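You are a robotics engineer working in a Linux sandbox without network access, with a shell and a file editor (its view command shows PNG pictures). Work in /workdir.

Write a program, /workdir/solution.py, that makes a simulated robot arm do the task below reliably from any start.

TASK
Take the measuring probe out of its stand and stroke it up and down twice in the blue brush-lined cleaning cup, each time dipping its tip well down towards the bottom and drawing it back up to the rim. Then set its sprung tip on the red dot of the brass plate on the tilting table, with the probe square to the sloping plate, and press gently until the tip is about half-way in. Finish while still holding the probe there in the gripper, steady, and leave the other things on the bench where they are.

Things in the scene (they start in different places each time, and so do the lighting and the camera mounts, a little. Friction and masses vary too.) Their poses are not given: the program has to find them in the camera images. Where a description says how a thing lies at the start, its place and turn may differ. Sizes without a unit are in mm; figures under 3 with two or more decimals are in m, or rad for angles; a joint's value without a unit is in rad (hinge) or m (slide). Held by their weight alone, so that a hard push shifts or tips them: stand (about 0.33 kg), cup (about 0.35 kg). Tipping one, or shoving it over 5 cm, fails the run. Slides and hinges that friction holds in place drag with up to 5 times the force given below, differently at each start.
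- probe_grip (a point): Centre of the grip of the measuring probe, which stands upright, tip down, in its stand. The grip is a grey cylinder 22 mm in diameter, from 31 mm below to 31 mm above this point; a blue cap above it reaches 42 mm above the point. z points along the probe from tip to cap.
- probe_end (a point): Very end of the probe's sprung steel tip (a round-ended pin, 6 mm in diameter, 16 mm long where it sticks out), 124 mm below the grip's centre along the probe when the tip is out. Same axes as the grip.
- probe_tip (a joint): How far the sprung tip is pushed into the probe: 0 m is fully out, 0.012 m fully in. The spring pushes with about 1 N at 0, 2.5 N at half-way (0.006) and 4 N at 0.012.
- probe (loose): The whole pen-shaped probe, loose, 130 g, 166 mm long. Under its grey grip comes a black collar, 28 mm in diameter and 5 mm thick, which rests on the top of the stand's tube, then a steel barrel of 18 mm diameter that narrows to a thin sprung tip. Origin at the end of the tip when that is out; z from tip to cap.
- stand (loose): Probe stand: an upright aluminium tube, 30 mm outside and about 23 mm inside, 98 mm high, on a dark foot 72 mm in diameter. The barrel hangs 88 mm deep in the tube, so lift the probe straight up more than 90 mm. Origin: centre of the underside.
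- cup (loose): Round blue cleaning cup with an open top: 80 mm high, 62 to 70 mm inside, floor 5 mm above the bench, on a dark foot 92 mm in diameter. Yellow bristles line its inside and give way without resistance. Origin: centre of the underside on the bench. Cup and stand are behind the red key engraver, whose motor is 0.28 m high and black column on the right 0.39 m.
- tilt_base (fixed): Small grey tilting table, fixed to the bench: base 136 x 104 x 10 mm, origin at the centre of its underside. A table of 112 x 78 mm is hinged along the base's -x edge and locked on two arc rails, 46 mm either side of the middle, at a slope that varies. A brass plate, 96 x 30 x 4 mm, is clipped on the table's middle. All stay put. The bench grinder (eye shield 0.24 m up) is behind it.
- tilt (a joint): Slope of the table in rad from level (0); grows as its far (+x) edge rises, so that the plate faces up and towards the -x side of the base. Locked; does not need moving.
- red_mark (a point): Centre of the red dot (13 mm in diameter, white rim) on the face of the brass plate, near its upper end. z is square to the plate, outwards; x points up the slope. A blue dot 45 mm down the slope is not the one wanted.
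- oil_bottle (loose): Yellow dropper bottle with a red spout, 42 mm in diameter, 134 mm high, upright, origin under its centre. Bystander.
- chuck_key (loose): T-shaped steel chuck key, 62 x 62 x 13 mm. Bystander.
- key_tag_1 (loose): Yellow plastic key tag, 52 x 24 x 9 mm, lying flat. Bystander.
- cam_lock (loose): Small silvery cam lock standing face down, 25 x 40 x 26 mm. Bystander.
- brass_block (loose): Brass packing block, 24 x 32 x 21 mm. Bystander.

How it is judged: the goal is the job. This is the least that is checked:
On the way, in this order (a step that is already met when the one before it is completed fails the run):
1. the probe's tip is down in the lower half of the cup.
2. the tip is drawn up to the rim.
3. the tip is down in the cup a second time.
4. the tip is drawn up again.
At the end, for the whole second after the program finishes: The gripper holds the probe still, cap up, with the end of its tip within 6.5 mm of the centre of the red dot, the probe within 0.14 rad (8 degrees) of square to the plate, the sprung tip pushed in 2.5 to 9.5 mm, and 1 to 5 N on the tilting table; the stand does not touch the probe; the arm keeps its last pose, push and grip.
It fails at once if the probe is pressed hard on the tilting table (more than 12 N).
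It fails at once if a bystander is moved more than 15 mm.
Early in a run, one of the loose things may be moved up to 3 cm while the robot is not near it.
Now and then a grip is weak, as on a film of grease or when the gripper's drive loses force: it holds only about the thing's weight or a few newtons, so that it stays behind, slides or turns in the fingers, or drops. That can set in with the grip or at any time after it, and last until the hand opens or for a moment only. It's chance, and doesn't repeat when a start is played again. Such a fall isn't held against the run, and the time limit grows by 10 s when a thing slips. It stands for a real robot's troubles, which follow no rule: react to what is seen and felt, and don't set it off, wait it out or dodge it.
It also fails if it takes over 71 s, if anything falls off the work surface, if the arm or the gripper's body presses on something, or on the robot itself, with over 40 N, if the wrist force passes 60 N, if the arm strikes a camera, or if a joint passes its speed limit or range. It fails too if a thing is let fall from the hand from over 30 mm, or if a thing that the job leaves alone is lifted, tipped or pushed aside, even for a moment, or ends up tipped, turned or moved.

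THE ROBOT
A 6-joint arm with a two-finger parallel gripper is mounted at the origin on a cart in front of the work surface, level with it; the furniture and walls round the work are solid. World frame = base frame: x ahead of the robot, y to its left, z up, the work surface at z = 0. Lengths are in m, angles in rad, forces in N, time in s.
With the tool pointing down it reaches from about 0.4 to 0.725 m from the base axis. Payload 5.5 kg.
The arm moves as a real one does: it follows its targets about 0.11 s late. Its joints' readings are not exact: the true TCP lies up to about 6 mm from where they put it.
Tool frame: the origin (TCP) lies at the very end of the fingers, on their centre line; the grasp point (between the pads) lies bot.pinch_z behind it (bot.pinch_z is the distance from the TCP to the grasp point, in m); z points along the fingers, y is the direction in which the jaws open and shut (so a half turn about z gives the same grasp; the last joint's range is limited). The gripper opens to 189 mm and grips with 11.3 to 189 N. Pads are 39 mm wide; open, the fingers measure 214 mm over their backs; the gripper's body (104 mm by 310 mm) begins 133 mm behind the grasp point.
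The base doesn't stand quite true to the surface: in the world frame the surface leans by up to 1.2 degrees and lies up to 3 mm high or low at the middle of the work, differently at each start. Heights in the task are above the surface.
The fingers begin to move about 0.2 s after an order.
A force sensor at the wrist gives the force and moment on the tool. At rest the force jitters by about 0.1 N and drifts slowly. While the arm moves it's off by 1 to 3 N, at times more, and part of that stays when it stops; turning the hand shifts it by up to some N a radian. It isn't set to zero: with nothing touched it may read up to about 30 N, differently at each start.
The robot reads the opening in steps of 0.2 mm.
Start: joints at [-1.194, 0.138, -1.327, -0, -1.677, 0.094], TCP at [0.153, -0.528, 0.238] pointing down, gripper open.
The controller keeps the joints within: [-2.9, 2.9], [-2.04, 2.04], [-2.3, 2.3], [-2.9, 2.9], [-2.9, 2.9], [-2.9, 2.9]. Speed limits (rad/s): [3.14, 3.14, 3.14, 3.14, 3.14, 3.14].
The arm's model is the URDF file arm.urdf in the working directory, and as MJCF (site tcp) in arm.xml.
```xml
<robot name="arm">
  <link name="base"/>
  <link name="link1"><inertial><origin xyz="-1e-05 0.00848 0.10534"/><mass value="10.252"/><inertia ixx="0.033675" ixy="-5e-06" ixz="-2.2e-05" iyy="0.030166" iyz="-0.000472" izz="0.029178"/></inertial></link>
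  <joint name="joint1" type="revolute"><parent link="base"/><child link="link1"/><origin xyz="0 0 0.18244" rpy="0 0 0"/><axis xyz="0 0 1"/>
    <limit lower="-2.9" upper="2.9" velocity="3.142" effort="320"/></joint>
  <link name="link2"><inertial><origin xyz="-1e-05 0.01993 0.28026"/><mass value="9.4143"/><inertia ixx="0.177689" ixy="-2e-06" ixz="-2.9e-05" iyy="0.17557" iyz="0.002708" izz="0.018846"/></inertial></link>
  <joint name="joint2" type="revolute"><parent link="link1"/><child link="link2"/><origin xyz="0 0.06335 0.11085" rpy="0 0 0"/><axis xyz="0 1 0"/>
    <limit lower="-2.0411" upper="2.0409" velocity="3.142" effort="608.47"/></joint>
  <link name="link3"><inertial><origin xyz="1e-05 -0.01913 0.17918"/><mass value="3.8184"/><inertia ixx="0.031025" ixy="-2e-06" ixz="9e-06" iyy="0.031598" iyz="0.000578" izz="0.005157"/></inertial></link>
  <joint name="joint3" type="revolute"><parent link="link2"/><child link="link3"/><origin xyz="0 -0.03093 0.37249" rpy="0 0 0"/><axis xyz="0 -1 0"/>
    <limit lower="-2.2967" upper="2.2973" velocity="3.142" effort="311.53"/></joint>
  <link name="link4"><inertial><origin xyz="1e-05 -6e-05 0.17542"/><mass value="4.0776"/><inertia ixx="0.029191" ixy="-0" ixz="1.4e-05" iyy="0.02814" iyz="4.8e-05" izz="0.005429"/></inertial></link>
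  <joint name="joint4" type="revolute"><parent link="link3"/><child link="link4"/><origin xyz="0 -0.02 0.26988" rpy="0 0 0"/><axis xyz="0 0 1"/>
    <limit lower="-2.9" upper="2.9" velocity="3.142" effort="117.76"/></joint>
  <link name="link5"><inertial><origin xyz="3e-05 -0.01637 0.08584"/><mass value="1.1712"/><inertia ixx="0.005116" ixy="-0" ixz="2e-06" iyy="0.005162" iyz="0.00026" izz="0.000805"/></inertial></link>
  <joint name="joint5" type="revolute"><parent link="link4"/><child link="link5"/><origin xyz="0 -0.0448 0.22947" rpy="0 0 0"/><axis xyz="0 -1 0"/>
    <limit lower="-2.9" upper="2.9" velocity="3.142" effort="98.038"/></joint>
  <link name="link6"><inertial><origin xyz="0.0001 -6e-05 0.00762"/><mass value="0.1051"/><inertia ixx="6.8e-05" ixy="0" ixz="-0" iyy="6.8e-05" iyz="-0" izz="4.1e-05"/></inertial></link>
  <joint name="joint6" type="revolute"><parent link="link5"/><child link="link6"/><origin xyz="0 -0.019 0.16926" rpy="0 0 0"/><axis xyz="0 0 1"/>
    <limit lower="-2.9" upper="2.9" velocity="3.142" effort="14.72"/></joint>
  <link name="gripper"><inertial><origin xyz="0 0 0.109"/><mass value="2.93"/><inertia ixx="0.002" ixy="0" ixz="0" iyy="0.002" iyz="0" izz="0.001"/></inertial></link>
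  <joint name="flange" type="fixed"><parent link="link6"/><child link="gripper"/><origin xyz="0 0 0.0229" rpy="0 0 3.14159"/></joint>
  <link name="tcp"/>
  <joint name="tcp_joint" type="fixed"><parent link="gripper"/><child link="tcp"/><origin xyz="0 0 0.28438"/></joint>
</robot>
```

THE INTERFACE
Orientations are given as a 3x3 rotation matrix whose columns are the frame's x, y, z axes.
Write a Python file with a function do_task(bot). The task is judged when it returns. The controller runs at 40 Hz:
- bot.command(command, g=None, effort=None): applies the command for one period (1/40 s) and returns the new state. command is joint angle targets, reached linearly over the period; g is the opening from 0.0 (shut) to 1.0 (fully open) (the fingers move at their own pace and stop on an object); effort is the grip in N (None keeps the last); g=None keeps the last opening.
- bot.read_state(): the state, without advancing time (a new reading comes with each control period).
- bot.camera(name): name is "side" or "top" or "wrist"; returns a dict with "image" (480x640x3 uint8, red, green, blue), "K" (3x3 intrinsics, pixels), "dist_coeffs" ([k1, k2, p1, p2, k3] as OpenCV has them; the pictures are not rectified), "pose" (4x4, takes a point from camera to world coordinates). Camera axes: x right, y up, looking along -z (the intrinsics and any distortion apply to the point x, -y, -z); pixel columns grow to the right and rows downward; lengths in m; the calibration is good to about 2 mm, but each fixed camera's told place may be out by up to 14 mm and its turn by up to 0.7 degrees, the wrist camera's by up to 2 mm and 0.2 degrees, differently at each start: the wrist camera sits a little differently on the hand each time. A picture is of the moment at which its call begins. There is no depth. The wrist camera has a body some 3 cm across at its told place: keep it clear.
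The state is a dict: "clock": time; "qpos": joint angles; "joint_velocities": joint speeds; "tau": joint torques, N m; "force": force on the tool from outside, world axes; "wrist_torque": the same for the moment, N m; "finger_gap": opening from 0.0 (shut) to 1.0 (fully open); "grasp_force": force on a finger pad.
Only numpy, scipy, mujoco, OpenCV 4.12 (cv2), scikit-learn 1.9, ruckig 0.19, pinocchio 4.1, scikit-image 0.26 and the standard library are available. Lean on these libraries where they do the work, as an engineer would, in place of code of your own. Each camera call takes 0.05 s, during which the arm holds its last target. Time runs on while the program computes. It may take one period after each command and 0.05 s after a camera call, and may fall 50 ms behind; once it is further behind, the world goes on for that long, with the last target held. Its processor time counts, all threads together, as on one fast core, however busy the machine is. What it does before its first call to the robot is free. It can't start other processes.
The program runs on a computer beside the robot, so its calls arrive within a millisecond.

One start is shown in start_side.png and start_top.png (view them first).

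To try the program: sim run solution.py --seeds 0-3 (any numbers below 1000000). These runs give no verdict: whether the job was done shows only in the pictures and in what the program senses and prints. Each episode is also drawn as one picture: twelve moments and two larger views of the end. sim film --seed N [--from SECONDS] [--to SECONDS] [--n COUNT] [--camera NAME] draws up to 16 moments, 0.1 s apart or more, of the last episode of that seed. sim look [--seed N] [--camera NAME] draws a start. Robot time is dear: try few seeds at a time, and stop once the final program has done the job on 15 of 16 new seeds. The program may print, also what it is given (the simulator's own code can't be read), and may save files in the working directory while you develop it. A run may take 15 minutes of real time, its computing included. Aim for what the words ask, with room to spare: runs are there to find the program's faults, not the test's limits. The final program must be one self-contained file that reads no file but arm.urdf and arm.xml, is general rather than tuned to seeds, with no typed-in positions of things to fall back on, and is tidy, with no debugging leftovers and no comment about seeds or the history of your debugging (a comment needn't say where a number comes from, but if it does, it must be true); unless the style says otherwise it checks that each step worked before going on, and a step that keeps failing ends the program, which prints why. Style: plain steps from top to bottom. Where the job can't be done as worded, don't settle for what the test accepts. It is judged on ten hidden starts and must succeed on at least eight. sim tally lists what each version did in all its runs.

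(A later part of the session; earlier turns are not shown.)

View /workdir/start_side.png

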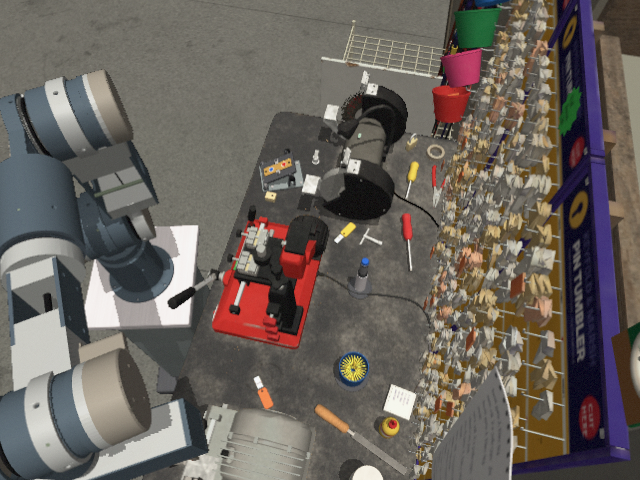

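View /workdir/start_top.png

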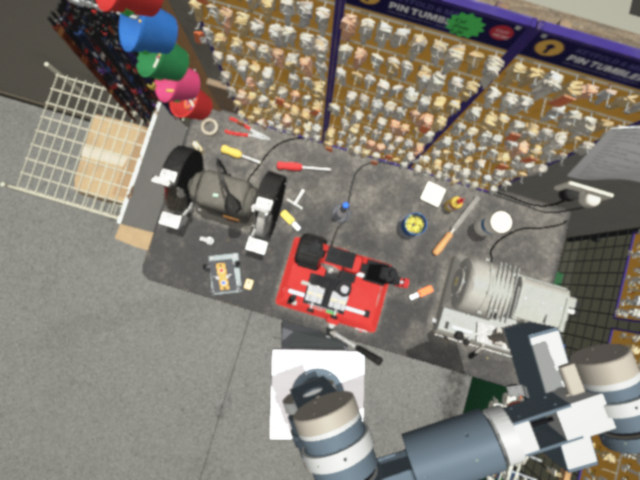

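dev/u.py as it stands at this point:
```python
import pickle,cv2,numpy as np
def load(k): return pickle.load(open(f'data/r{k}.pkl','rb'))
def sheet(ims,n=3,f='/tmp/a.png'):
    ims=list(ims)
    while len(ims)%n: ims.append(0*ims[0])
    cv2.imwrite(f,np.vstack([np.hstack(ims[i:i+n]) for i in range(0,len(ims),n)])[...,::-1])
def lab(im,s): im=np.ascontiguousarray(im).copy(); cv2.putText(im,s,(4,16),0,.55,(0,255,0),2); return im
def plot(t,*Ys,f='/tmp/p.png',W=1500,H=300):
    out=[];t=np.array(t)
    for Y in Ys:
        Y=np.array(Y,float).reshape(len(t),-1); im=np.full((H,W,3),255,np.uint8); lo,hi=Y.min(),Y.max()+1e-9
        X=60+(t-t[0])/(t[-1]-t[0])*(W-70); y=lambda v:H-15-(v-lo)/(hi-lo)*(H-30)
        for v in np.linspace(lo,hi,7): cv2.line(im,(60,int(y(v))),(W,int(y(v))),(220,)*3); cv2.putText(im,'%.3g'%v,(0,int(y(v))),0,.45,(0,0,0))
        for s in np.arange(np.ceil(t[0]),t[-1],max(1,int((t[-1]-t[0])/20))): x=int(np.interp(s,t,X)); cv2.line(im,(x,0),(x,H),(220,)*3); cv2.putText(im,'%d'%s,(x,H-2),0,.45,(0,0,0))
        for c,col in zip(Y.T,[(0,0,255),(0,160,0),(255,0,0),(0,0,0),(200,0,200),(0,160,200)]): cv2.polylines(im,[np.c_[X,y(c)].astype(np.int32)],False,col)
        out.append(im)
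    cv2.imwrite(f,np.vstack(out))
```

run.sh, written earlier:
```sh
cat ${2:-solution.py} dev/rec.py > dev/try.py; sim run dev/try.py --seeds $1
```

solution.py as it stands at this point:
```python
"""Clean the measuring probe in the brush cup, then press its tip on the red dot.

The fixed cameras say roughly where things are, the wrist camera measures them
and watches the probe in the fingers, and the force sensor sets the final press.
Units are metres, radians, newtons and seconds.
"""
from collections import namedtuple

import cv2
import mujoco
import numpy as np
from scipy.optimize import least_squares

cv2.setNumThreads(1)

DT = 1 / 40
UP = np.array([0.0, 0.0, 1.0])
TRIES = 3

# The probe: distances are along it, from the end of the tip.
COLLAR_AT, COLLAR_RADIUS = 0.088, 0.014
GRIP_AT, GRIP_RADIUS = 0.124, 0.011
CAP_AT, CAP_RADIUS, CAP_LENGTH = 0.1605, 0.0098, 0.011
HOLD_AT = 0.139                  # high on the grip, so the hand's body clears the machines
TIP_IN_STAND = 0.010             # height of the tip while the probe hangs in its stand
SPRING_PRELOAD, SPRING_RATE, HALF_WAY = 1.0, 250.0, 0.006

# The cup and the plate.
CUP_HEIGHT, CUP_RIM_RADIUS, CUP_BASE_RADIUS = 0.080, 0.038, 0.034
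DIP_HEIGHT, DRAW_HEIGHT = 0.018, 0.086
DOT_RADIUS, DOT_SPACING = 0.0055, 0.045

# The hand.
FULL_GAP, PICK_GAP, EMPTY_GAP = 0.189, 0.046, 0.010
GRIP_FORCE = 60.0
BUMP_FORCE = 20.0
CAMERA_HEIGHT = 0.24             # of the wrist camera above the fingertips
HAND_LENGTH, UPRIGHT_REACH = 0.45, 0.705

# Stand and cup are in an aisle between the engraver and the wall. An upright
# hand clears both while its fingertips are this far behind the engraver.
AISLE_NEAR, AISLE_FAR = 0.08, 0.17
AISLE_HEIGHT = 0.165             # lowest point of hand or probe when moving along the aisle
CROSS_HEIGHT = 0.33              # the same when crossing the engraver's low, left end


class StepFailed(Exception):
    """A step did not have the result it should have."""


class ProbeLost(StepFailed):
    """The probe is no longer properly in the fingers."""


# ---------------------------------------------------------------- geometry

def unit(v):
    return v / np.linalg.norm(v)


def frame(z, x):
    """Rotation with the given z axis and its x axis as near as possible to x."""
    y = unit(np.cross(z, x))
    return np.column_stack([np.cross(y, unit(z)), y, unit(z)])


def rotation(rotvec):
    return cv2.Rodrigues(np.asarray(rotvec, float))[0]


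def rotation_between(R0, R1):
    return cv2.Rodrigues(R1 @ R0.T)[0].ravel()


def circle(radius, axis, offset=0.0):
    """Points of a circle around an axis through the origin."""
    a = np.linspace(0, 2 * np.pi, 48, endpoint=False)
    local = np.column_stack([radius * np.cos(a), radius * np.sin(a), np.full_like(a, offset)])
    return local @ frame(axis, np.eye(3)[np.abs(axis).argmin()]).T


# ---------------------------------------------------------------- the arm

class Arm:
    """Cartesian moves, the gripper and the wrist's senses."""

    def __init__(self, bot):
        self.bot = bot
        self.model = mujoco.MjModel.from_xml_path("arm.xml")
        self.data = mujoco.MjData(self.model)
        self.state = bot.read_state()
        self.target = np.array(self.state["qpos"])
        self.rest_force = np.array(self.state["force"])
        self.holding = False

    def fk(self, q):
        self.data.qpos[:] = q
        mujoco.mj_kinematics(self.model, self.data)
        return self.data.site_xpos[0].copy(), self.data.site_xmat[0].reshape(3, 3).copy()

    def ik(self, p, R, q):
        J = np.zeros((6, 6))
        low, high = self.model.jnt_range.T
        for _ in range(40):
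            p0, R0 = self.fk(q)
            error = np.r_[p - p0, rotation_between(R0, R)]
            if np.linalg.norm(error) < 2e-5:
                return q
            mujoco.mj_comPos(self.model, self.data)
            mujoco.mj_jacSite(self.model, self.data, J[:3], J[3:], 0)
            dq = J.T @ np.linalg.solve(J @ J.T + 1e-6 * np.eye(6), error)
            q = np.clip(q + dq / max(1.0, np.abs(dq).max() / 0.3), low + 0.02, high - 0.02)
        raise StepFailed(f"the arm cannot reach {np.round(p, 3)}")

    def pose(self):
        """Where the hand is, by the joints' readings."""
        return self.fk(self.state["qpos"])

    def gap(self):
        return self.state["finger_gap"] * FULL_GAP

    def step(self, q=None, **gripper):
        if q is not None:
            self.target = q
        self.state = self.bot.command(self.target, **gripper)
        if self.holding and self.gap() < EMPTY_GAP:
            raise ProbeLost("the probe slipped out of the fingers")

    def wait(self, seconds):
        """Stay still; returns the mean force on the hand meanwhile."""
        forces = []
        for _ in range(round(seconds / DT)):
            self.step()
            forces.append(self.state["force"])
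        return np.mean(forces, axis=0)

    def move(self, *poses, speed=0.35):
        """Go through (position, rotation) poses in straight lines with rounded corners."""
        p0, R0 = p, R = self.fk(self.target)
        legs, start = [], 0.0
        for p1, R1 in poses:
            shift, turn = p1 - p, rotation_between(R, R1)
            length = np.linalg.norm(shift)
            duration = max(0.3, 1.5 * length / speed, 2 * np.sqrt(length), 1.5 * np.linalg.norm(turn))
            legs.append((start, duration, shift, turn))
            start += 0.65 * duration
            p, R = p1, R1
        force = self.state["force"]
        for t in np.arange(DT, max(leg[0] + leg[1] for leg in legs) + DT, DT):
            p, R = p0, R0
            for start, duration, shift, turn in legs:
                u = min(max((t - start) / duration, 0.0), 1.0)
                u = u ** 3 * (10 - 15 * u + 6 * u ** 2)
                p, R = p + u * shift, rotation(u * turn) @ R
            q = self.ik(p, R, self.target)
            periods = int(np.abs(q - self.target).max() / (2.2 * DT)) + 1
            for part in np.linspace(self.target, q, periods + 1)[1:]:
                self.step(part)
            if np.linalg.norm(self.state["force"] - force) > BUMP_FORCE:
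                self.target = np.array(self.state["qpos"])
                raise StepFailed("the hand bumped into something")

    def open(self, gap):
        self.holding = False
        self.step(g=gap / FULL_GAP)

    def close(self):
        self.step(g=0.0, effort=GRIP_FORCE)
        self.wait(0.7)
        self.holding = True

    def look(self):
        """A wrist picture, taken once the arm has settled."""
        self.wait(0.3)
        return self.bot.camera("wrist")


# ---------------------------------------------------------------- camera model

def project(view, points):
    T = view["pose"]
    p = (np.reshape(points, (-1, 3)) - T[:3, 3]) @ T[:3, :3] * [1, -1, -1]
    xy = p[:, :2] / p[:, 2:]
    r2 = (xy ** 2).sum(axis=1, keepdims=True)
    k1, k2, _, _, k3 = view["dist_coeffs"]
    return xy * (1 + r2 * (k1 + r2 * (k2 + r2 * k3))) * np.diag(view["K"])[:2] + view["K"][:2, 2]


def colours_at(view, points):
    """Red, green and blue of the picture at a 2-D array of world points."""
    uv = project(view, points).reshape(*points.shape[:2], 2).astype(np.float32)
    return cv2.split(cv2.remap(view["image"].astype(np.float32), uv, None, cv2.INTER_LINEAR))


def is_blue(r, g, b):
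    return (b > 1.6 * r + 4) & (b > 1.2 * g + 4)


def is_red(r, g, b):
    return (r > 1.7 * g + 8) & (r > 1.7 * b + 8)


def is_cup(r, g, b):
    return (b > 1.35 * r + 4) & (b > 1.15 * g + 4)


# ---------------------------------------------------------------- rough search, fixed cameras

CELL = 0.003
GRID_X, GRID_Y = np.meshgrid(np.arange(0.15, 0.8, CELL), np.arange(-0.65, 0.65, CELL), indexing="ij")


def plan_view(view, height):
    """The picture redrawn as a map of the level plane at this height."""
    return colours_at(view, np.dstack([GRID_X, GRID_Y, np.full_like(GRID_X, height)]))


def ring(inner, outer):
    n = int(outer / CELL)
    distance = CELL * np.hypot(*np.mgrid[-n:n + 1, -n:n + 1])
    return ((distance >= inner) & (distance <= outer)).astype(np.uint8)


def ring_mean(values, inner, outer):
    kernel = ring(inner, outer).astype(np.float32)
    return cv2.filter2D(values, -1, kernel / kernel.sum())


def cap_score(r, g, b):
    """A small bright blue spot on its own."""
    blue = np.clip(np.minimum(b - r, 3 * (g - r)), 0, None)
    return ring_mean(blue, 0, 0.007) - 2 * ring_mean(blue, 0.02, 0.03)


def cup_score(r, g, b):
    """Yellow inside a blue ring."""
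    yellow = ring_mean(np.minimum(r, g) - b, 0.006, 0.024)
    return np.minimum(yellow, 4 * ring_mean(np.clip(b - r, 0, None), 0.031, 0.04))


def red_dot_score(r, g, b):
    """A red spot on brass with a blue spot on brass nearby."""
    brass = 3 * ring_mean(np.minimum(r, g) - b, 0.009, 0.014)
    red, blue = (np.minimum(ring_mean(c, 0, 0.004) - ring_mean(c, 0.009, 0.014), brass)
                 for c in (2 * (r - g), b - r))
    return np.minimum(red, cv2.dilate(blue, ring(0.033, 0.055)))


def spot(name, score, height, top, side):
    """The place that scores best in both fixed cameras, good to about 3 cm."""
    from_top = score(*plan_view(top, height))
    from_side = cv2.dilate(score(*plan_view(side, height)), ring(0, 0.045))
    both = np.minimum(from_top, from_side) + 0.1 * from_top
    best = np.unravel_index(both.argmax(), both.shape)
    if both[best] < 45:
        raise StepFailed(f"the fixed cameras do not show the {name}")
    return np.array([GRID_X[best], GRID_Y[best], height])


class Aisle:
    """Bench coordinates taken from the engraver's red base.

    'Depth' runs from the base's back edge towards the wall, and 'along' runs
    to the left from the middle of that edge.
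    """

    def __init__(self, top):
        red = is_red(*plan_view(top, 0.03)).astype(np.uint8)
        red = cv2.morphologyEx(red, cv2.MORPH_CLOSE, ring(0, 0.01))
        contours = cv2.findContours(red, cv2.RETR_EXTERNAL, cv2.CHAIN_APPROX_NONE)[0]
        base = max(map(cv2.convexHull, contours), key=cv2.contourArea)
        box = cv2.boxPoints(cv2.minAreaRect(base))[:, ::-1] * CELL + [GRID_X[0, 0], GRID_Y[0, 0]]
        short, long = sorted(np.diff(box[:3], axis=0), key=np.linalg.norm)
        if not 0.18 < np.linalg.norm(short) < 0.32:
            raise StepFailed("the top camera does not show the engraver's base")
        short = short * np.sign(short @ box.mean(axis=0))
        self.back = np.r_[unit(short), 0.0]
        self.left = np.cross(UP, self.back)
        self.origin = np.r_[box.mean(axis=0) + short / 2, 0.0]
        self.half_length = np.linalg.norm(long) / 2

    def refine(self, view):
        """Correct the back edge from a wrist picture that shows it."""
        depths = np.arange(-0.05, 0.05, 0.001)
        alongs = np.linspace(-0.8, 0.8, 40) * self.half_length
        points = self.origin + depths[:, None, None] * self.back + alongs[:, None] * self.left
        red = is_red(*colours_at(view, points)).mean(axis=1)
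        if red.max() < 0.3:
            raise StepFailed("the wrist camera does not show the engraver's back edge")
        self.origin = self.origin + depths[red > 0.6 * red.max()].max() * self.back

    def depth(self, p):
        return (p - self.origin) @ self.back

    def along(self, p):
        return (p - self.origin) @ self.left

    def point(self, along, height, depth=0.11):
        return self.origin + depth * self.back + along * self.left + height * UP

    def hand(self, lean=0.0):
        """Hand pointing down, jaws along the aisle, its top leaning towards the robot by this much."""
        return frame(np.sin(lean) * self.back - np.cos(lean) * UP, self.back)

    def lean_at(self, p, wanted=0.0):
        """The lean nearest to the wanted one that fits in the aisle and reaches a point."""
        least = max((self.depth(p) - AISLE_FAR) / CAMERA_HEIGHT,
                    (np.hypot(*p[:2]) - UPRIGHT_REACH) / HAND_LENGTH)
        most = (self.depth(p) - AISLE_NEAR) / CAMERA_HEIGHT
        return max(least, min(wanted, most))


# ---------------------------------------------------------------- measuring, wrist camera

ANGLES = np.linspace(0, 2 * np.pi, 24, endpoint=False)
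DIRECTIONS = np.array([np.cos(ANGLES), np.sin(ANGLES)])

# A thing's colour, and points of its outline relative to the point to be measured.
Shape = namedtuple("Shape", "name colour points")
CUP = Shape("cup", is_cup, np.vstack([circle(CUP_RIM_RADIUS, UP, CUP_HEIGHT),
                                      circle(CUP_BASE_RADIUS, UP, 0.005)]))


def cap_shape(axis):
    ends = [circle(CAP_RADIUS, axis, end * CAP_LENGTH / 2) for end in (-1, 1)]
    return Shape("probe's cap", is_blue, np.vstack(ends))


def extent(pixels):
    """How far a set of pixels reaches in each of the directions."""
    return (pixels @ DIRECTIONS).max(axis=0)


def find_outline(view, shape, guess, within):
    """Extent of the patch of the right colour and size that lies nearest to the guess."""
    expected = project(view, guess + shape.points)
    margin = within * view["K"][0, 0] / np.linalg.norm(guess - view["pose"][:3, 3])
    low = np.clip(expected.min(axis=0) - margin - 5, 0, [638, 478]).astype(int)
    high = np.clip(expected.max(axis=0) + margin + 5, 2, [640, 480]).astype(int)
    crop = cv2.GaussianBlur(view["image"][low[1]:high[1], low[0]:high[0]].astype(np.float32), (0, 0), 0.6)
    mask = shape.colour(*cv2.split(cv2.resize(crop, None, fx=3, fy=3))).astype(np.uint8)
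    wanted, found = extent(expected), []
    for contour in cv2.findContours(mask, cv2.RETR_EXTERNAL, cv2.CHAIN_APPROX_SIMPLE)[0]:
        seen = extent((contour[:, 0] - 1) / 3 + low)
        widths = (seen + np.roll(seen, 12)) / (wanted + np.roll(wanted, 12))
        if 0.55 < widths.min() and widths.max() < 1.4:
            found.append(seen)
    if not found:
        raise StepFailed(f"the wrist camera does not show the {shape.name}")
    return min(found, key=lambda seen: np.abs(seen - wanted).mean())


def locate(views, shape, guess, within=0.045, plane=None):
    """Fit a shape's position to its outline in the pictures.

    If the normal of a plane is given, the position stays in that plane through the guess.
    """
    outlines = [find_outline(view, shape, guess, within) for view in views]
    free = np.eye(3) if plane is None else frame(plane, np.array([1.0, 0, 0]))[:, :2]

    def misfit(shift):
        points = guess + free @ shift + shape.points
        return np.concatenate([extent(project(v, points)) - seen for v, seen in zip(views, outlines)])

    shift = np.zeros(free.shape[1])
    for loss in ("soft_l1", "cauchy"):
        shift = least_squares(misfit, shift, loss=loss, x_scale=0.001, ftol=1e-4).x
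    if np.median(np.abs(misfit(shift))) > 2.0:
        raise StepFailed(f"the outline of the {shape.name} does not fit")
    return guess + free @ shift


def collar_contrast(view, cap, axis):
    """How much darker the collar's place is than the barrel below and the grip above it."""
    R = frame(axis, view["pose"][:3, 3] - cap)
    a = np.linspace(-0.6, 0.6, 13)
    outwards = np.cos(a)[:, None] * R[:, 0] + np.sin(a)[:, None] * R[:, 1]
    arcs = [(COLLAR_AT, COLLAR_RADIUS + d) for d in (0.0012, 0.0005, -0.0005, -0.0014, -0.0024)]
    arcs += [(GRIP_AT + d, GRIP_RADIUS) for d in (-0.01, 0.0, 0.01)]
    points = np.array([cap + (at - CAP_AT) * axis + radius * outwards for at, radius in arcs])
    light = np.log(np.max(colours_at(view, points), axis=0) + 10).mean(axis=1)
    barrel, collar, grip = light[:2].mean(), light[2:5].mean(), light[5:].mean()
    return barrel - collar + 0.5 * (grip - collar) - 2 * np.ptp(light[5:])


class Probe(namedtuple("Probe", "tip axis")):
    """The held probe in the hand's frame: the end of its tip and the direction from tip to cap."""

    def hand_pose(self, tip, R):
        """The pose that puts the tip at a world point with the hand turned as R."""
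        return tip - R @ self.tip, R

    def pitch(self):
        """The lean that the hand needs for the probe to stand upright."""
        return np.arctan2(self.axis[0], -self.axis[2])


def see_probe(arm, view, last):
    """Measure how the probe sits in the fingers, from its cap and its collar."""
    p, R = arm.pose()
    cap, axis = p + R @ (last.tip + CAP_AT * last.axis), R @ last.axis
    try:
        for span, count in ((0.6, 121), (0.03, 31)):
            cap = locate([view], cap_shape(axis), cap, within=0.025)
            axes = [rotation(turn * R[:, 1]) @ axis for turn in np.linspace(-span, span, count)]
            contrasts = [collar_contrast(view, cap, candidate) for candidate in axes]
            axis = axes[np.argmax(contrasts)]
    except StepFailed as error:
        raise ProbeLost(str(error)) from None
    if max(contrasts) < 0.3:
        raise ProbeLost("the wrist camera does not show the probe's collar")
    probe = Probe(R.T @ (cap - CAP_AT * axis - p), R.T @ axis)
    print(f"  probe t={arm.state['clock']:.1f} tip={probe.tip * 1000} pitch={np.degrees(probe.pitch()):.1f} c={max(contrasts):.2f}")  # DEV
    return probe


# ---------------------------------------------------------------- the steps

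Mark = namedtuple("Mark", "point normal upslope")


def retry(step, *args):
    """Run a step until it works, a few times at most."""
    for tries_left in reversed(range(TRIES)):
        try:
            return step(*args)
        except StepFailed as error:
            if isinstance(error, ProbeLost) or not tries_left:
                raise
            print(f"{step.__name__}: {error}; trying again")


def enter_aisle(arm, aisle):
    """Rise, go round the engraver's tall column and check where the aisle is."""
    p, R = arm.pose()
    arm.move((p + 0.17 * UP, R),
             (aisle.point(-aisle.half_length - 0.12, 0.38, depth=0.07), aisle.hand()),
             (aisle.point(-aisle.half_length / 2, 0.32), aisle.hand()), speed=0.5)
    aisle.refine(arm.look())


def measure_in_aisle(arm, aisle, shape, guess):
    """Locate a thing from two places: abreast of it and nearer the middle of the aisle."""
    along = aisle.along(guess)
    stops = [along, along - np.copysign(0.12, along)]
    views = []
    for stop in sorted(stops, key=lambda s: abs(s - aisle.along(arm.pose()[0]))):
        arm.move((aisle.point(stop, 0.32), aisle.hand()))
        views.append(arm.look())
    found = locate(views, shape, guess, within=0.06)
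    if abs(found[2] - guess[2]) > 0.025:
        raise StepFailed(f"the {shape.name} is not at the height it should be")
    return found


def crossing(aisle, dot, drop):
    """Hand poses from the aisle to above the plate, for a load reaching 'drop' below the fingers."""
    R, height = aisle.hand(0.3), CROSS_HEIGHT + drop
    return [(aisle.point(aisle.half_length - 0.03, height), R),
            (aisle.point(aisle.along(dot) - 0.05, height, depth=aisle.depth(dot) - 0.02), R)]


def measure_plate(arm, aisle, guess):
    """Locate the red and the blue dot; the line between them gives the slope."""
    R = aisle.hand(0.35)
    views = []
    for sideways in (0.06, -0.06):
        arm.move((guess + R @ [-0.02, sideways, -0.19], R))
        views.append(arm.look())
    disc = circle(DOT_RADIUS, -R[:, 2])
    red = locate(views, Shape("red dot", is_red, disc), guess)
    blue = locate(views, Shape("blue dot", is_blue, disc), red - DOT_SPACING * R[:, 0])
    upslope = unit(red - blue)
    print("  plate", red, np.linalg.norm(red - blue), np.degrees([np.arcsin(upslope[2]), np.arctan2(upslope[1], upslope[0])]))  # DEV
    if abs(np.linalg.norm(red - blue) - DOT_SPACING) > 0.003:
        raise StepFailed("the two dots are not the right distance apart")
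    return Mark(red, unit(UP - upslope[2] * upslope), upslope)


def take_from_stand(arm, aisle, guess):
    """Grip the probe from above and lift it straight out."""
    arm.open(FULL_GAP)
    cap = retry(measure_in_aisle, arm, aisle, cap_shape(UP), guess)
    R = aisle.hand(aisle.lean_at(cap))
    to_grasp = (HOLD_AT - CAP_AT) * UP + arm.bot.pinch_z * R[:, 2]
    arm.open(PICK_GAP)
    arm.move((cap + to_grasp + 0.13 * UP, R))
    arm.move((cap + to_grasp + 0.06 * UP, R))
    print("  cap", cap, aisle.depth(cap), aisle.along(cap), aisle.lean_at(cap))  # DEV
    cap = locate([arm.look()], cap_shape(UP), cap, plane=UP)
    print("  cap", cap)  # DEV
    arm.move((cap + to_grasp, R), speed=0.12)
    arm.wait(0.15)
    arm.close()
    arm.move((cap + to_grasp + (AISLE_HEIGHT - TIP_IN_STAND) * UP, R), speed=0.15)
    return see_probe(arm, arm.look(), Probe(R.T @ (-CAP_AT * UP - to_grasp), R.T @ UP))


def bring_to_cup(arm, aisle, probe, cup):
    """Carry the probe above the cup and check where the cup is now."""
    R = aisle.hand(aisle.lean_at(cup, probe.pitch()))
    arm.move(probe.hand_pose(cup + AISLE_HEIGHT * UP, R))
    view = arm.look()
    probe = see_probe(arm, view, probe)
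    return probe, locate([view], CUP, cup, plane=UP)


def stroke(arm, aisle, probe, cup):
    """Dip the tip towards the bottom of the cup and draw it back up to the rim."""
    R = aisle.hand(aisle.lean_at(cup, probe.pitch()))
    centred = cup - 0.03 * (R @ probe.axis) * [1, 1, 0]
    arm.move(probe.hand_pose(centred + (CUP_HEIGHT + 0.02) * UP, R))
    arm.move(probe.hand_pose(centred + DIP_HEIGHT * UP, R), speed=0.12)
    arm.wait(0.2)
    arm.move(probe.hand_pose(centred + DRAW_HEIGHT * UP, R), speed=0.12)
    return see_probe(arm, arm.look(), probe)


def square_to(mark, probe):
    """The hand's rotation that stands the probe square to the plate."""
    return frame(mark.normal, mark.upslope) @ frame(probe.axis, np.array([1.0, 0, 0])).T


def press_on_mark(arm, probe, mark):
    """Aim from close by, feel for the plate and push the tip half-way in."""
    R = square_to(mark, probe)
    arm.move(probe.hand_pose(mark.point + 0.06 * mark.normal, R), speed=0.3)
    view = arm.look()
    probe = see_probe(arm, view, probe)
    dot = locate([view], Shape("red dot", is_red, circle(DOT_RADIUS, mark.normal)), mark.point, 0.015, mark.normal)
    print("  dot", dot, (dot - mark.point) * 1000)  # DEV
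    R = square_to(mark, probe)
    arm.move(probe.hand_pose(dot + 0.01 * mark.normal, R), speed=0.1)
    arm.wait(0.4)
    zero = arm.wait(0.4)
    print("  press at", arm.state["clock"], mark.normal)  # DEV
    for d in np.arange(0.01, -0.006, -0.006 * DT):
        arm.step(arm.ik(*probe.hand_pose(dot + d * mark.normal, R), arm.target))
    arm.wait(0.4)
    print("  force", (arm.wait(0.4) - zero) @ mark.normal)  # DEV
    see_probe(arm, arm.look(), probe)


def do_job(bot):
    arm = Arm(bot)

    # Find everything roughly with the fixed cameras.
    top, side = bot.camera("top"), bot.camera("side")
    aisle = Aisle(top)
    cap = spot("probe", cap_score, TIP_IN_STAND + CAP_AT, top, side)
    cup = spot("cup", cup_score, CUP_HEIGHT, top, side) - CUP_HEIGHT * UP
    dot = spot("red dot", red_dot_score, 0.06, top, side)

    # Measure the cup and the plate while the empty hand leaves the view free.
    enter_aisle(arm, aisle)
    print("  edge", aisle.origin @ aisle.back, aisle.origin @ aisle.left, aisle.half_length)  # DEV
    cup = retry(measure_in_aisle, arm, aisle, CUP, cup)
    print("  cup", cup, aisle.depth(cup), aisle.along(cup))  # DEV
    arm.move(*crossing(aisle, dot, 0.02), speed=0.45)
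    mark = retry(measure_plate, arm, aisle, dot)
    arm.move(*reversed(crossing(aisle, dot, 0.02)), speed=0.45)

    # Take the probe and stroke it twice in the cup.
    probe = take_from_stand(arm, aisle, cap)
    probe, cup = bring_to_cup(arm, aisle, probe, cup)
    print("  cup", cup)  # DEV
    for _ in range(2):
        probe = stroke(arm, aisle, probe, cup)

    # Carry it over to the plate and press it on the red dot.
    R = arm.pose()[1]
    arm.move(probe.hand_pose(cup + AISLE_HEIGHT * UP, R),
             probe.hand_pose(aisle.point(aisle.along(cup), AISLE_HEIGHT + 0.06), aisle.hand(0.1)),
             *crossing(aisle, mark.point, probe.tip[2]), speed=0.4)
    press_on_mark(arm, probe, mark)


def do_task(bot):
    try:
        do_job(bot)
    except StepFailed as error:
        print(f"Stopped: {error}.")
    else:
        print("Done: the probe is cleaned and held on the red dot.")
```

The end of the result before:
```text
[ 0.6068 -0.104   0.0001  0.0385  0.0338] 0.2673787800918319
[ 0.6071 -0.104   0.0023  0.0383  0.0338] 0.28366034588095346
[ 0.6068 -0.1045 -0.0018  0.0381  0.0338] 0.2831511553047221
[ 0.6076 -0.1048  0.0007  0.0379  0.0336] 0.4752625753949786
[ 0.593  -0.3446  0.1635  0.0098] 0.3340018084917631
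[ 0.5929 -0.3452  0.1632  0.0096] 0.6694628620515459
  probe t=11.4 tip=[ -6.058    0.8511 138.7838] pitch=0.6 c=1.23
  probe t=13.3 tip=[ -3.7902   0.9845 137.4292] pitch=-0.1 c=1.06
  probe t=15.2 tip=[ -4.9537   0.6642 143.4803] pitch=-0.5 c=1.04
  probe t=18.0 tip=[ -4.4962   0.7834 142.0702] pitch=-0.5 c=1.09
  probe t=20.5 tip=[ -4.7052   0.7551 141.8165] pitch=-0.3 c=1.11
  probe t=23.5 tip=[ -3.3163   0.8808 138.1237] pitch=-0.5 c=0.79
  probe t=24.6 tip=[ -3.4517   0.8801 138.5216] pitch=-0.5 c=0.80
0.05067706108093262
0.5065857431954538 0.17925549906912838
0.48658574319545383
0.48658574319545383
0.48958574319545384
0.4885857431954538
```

```bash
cd /workdir; python - <<'E'
s=open('solution.py').read()
a=s.index('class Probe(namedtuple'); b=s.index('# ---------------------------------------------------------------- the steps')
s=s[:a]+'''class HeldProbe:
    """How the probe sits in the fingers, in the hand's frame, as the wrist camera sees it.

    The cap gives the position and the collar the turn about the jaws' axis.
    """

    def __init__(self, arm, cap, axis):
        """Start from the world pose of the probe that has just been gripped."""
        self.arm = arm
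        p, R = arm.pose()
        self.cap, self.axis = R.T @ (cap - p), R.T @ axis
        # The pads hide the cap's edges, so the distance that its size suggests needs scaling.
        view = arm.bot.camera("wrist")
        eye = view["pose"][:3, 3]
        seen = locate([view], cap_shape(axis), cap, within=0.02)
        self.scale = np.linalg.norm(cap - eye) / np.linalg.norm(seen - eye)
        self.cap = R.T @ (eye + self.scale * (seen - eye) - p)

    @property
    def tip(self):
        return self.cap - CAP_AT * self.axis

    @property
    def pitch(self):
        """The lean that the hand needs for the probe to stand upright."""
        return np.arctan2(self.axis[0], -self.axis[2])

    def hand_pose(self, tip, R):
        """The pose that puts the tip at a world point with the hand turned as R."""
        return tip - R @ self.tip, R

    def check(self, view):
        """Measure the probe afresh; returns how far its tip has shifted in the hand."""
        p, R = self.arm.pose()
        eye = view["pose"][:3, 3]
        old_cap, old_tip, axis = p + R @ self.cap, self.tip, R @ self.axis
        for span, count in ((0.6, 81), (0.03, 21)):
            try:
                sight = self.scale * (locate([view], cap_shape(axis), old_cap, within=0.025) - eye)
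            except StepFailed as error:
                raise ProbeLost(str(error)) from None
            cap = eye + unit(sight) * np.linalg.norm(old_cap - eye)
            if np.linalg.norm(cap - old_cap) > 0.001 or np.linalg.norm(eye + sight - cap) > 0.007:
                cap = eye + sight      # size is a rough guide to distance: used only after a slip
            axes = [rotation(turn * R[:, 1]) @ axis for turn in np.linspace(-span, span, count)]
            contrasts = [collar_contrast(view, cap, candidate) for candidate in axes]
            axis = axes[np.argmax(contrasts)]
        if max(contrasts) < 0.3:
            raise ProbeLost("the wrist camera does not show the probe's collar")
        self.cap, self.axis = R.T @ (cap - p), R.T @ axis
        print(f"  probe t={self.arm.state['clock']:.1f} tip={np.round(self.tip * 1000, 1)} pitch={np.degrees(self.pitch):.1f} c={max(contrasts):.2f} sz={1000 * (np.linalg.norm(sight) - np.linalg.norm(old_cap - eye)):.1f}")  # DEV
        return np.linalg.norm(self.tip - old_tip)


'''+s[b:]
s=s.replace('''    arm.close()
    arm.move(''','''    arm.close()
    probe = HeldProbe(arm, cap, UP)
    arm.move(''')
s=s.replace("    return see_probe(arm, arm.look(), Probe(R.T @ (-CAP_AT * UP - to_grasp), R.T @ UP))","    probe.check(arm.look())\n    return probe")
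s=s.replace("probe = see_probe(arm, view, probe)","probe.check(view)").replace("return probe, locate(","return locate(").replace("probe, cup = bring","cup = bring")
s=s.replace("return see_probe(arm, arm.look(), probe)","probe.check(arm.look())").replace("see_probe(arm, arm.look(), probe)","probe.check(arm.look())").replace("probe = stroke(","stroke(").replace(".pitch()",".pitch")
s=s.replace("AISLE_NEAR, AISLE_FAR = 0.08, 0.17","AISLE_NEAR, AISLE_FAR = 0.085, 0.175")
open('solution.py','w').write(s)
E
sh dev/run.sh 0-3
```

```text
seed 0: ran (35.63 s)
  peaks (forces smoothed over 0.04 s; joint_speed as a share of its limit): {'wrist_N': 5.11, 'joint_speed': 0.38}
  printed:
      edge 0.48658574319545383 0.06194956442515723 0.17925549906912838
      cup [ 0.6074 -0.1046  0.002 ] 0.12621645548962532 0.004373486927175979
      plate [0.4242 0.2882 0.0575] 0.04488161852950519 [13.7012 -4.4832]
      cap [ 0.5927 -0.3446  0.1634] 0.17797822832208124 -0.23047873738544503 0.012409284675338542
      cap [ 0.5933 -0.3456  0.1634]
      probe t=17.8 tip=[ -7.5   1.6 127.9] pitch=2.5 c=0.97 sz=-2.7
      probe t=19.1 tip=[ -8.5   1.5 128. ] pitch=3.0 c=0.96 sz=3.9
      cup [ 0.6076 -0.1048  0.002 ]
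      probe t=22.1 tip=[ -7.8   1.5 127.9] pitch=2.7 c=0.99 sz=0.4
      probe t=24.9 tip=[ -8.2   1.5 127.9] pitch=2.8 c=1.01 sz=0.5
      probe t=28.8 tip=[ -7.2   1.5 127.8] pitch=2.3 c=0.78 sz=-2.4
      dot [0.4237 0.2884 0.0573] [-0.4393  0.1931 -0.1104]
      press at 30.4 [-0.2361  0.0185  0.9715]
      force 1.9985915761064215
      probe t=34.2 tip=[ -7.    1.5 127.9] pitch=2.3 c=0.77 sz=-0.1
    Done: the probe is cleaned and held on the red dot.
    end clock 34.225
    rec 45202
seed 1: ran (35.48 s)
  peaks (forces smoothed over 0.04 s; joint_speed as a share of its limit): {'wrist_N': 7.29, 'joint_speed': 0.5}
  printed:
      edge 0.4892934494043615 0.06858590418787325 0.17839360488313294
      cup [ 0.6509 -0.1295 -0.007 ] 0.17274273399355763 -0.022232107455313326
      plate [0.4222 0.3309 0.0547] 0.045025427465684484 [14.7786 17.9912]
      cap [0.5975 0.0907 0.1643] 0.06330594908446557 0.17616418511775658 -0.09039187881472681
      cap [0.5979 0.0902 0.1643]
      probe t=17.5 tip=[  5.9  -0.7 127.4] pitch=-2.8 c=0.55 sz=-0.4
      probe t=18.8 tip=[  5.9  -0.7 127.4] pitch=-2.8 c=0.59 sz=3.3
      cup [ 0.6508 -0.1291 -0.007 ]
      probe t=21.8 tip=[  6.1  -0.6 127.3] pitch=-2.9 c=0.57 sz=-1.6
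      probe t=24.5 tip=[  6.6  -0.6 127.3] pitch=-3.1 c=0.62 sz=-1.6
      probe t=28.6 tip=[  5.4  -0.5 127.4] pitch=-2.6 c=0.70 sz=0.0
      dot [0.421  0.3311 0.0545] [-1.1341  0.1543 -0.272 ]
      press at 30.25 [-0.2426 -0.0788  0.9669]
      force 2.3611628989411777
      probe t=34.0 tip=[  5.6  -0.6 127.3] pitch=-2.8 c=0.73 sz=-3.0
    Done: the probe is cleaned and held on the red dot.
    end clock 34.075
    rec 46518
seed 2: ran (35.48 s)
  peaks (forces smoothed over 0.04 s; joint_speed as a share of its limit): {'wrist_N': 8.51, 'joint_speed': 0.58}
  printed:
      edge 0.48935906131569257 0.06019651037996659 0.17923655050346024
      cup [ 0.6807 -0.1864 -0.0056] 0.21635747104213562 -0.06490660419352842
      plate [0.4258 0.3499 0.0611] 0.04497402891068248 [ 19.7786 -16.6159]
      cap [0.6602 0.0505 0.1676] 0.13558804055934962 0.15870683092043716 0.0
      cap [0.661  0.0503 0.1676]
      probe t=17.3 tip=[ -5.7   1.6 128.3] pitch=2.1 c=0.82 sz=1.5
      probe t=18.6 tip=[ -5.8   1.7 128.3] pitch=2.1 c=0.89 sz=-1.5
      cup [ 0.6821 -0.1863 -0.0056]
      probe t=21.6 tip=[ -6.3   1.7 128.2] pitch=2.3 c=0.87 sz=-1.3
      probe t=24.4 tip=[ -6.3   1.7 128.2] pitch=2.3 c=0.88 sz=-1.6
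      probe t=28.6 tip=[ -5.4   1.7 128.3] pitch=1.9 c=0.58 sz=-1.8
      dot [0.4259 0.35   0.0612] [0.1168 0.0633 0.0337]
      press at 30.25 [-0.3243  0.0968  0.941 ]
      force 2.570385107449172
      probe t=34.0 tip=[ -5.8   1.8 128.3] pitch=2.1 c=0.61 sz=1.0
    Done: the probe is cleaned and held on the red dot.
    end clock 34.075
    rec 42950
seed 3: ran (17.72 s, 0.05 s of it while the program computed)
  peaks (forces smoothed over 0.04 s; joint_speed as a share of its limit): {'wrist_N': 5.38, 'joint_speed': 0.4}
  printed:
      edge 0.4906807937806185 0.042657152153250055 0.1787407224562883
      cup [ 0.5967 -0.0557 -0.    ] 0.09949512731551939 0.061631111162126787
      plate [0.4373 0.3657 0.0545] 0.0447834668310675 [18.3485  7.9223]
      cap [ 0.5894 -0.2197  0.1602] 0.1358509975268827 -0.09846358427754144 0.0
      cap [ 0.5894 -0.2199  0.1602]
    Stopped: the probe slipped out of the fingers.
    end clock 16.325
    rec 41991
seed 0 drawn, picture: /workdir/pics/film_12_0.png
seed 1 drawn, picture: /workdir/pics/film_12_1.png
seed 2 drawn, picture: /workdir/pics/film_12_2.png
seed 3 drawn, picture: /workdir/pics/film_12_3.png
4 run
```

```bash
cd /workdir; cat > dev/z.py <<'E'
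import sys; sys.path[:0]=['.','dev']
from u import *
ims=[]
for k in sys.argv[1:]:
    log,P=load(k); W=[p for p in P if p[0]=='wrist']
    for n,s,c in (W[-5],W[-3],W[-2]):
        ims.append(lab(cv2.resize(c['image'][185:265,255:345],None,fx=6,fy=6,interpolation=cv2.INTER_CUBIC),'%s %.1f'%(k,s['clock'])))
sheet(ims,3)
E
python dev/z.py 45202 46518 42950
python -c "
import sys; sys.path.insert(0,'dev')
from u import *
import mujoco
Y=[]
for k,n in ((45202,[-0.2361,0.0185,0.9715]),(46518,[-0.2426,-0.0788,0.9669]),(42950,[-0.3243,0.0968,0.941])):
    log,P=load(k); L=log[-190:]; F=np.array([l['force']@n for l in L]); Y.append(F-F[20:40].mean())
log,P=load(41991); M=log[-190:]
plot(np.arange(190)/40,np.array(Y).T,[l['force']-M[100]['force'] for l in M],[l['grasp_force'] for l in M],[min(25,l['finger_gap']*189) for l in M]); print(M[0]['clock'])
sheet([c['image'] for n,s,c in P[-4:]],2,'/tmp/b.png')
"; sim film --seed 3 --from 15.2 --to 17.7 --n 12 --camera wrist
```

View /tmp/a.png

View /tmp/p.png

View /tmp/b.png

```text
11.45
picture: /workdir/pics/part_0_3.png
```

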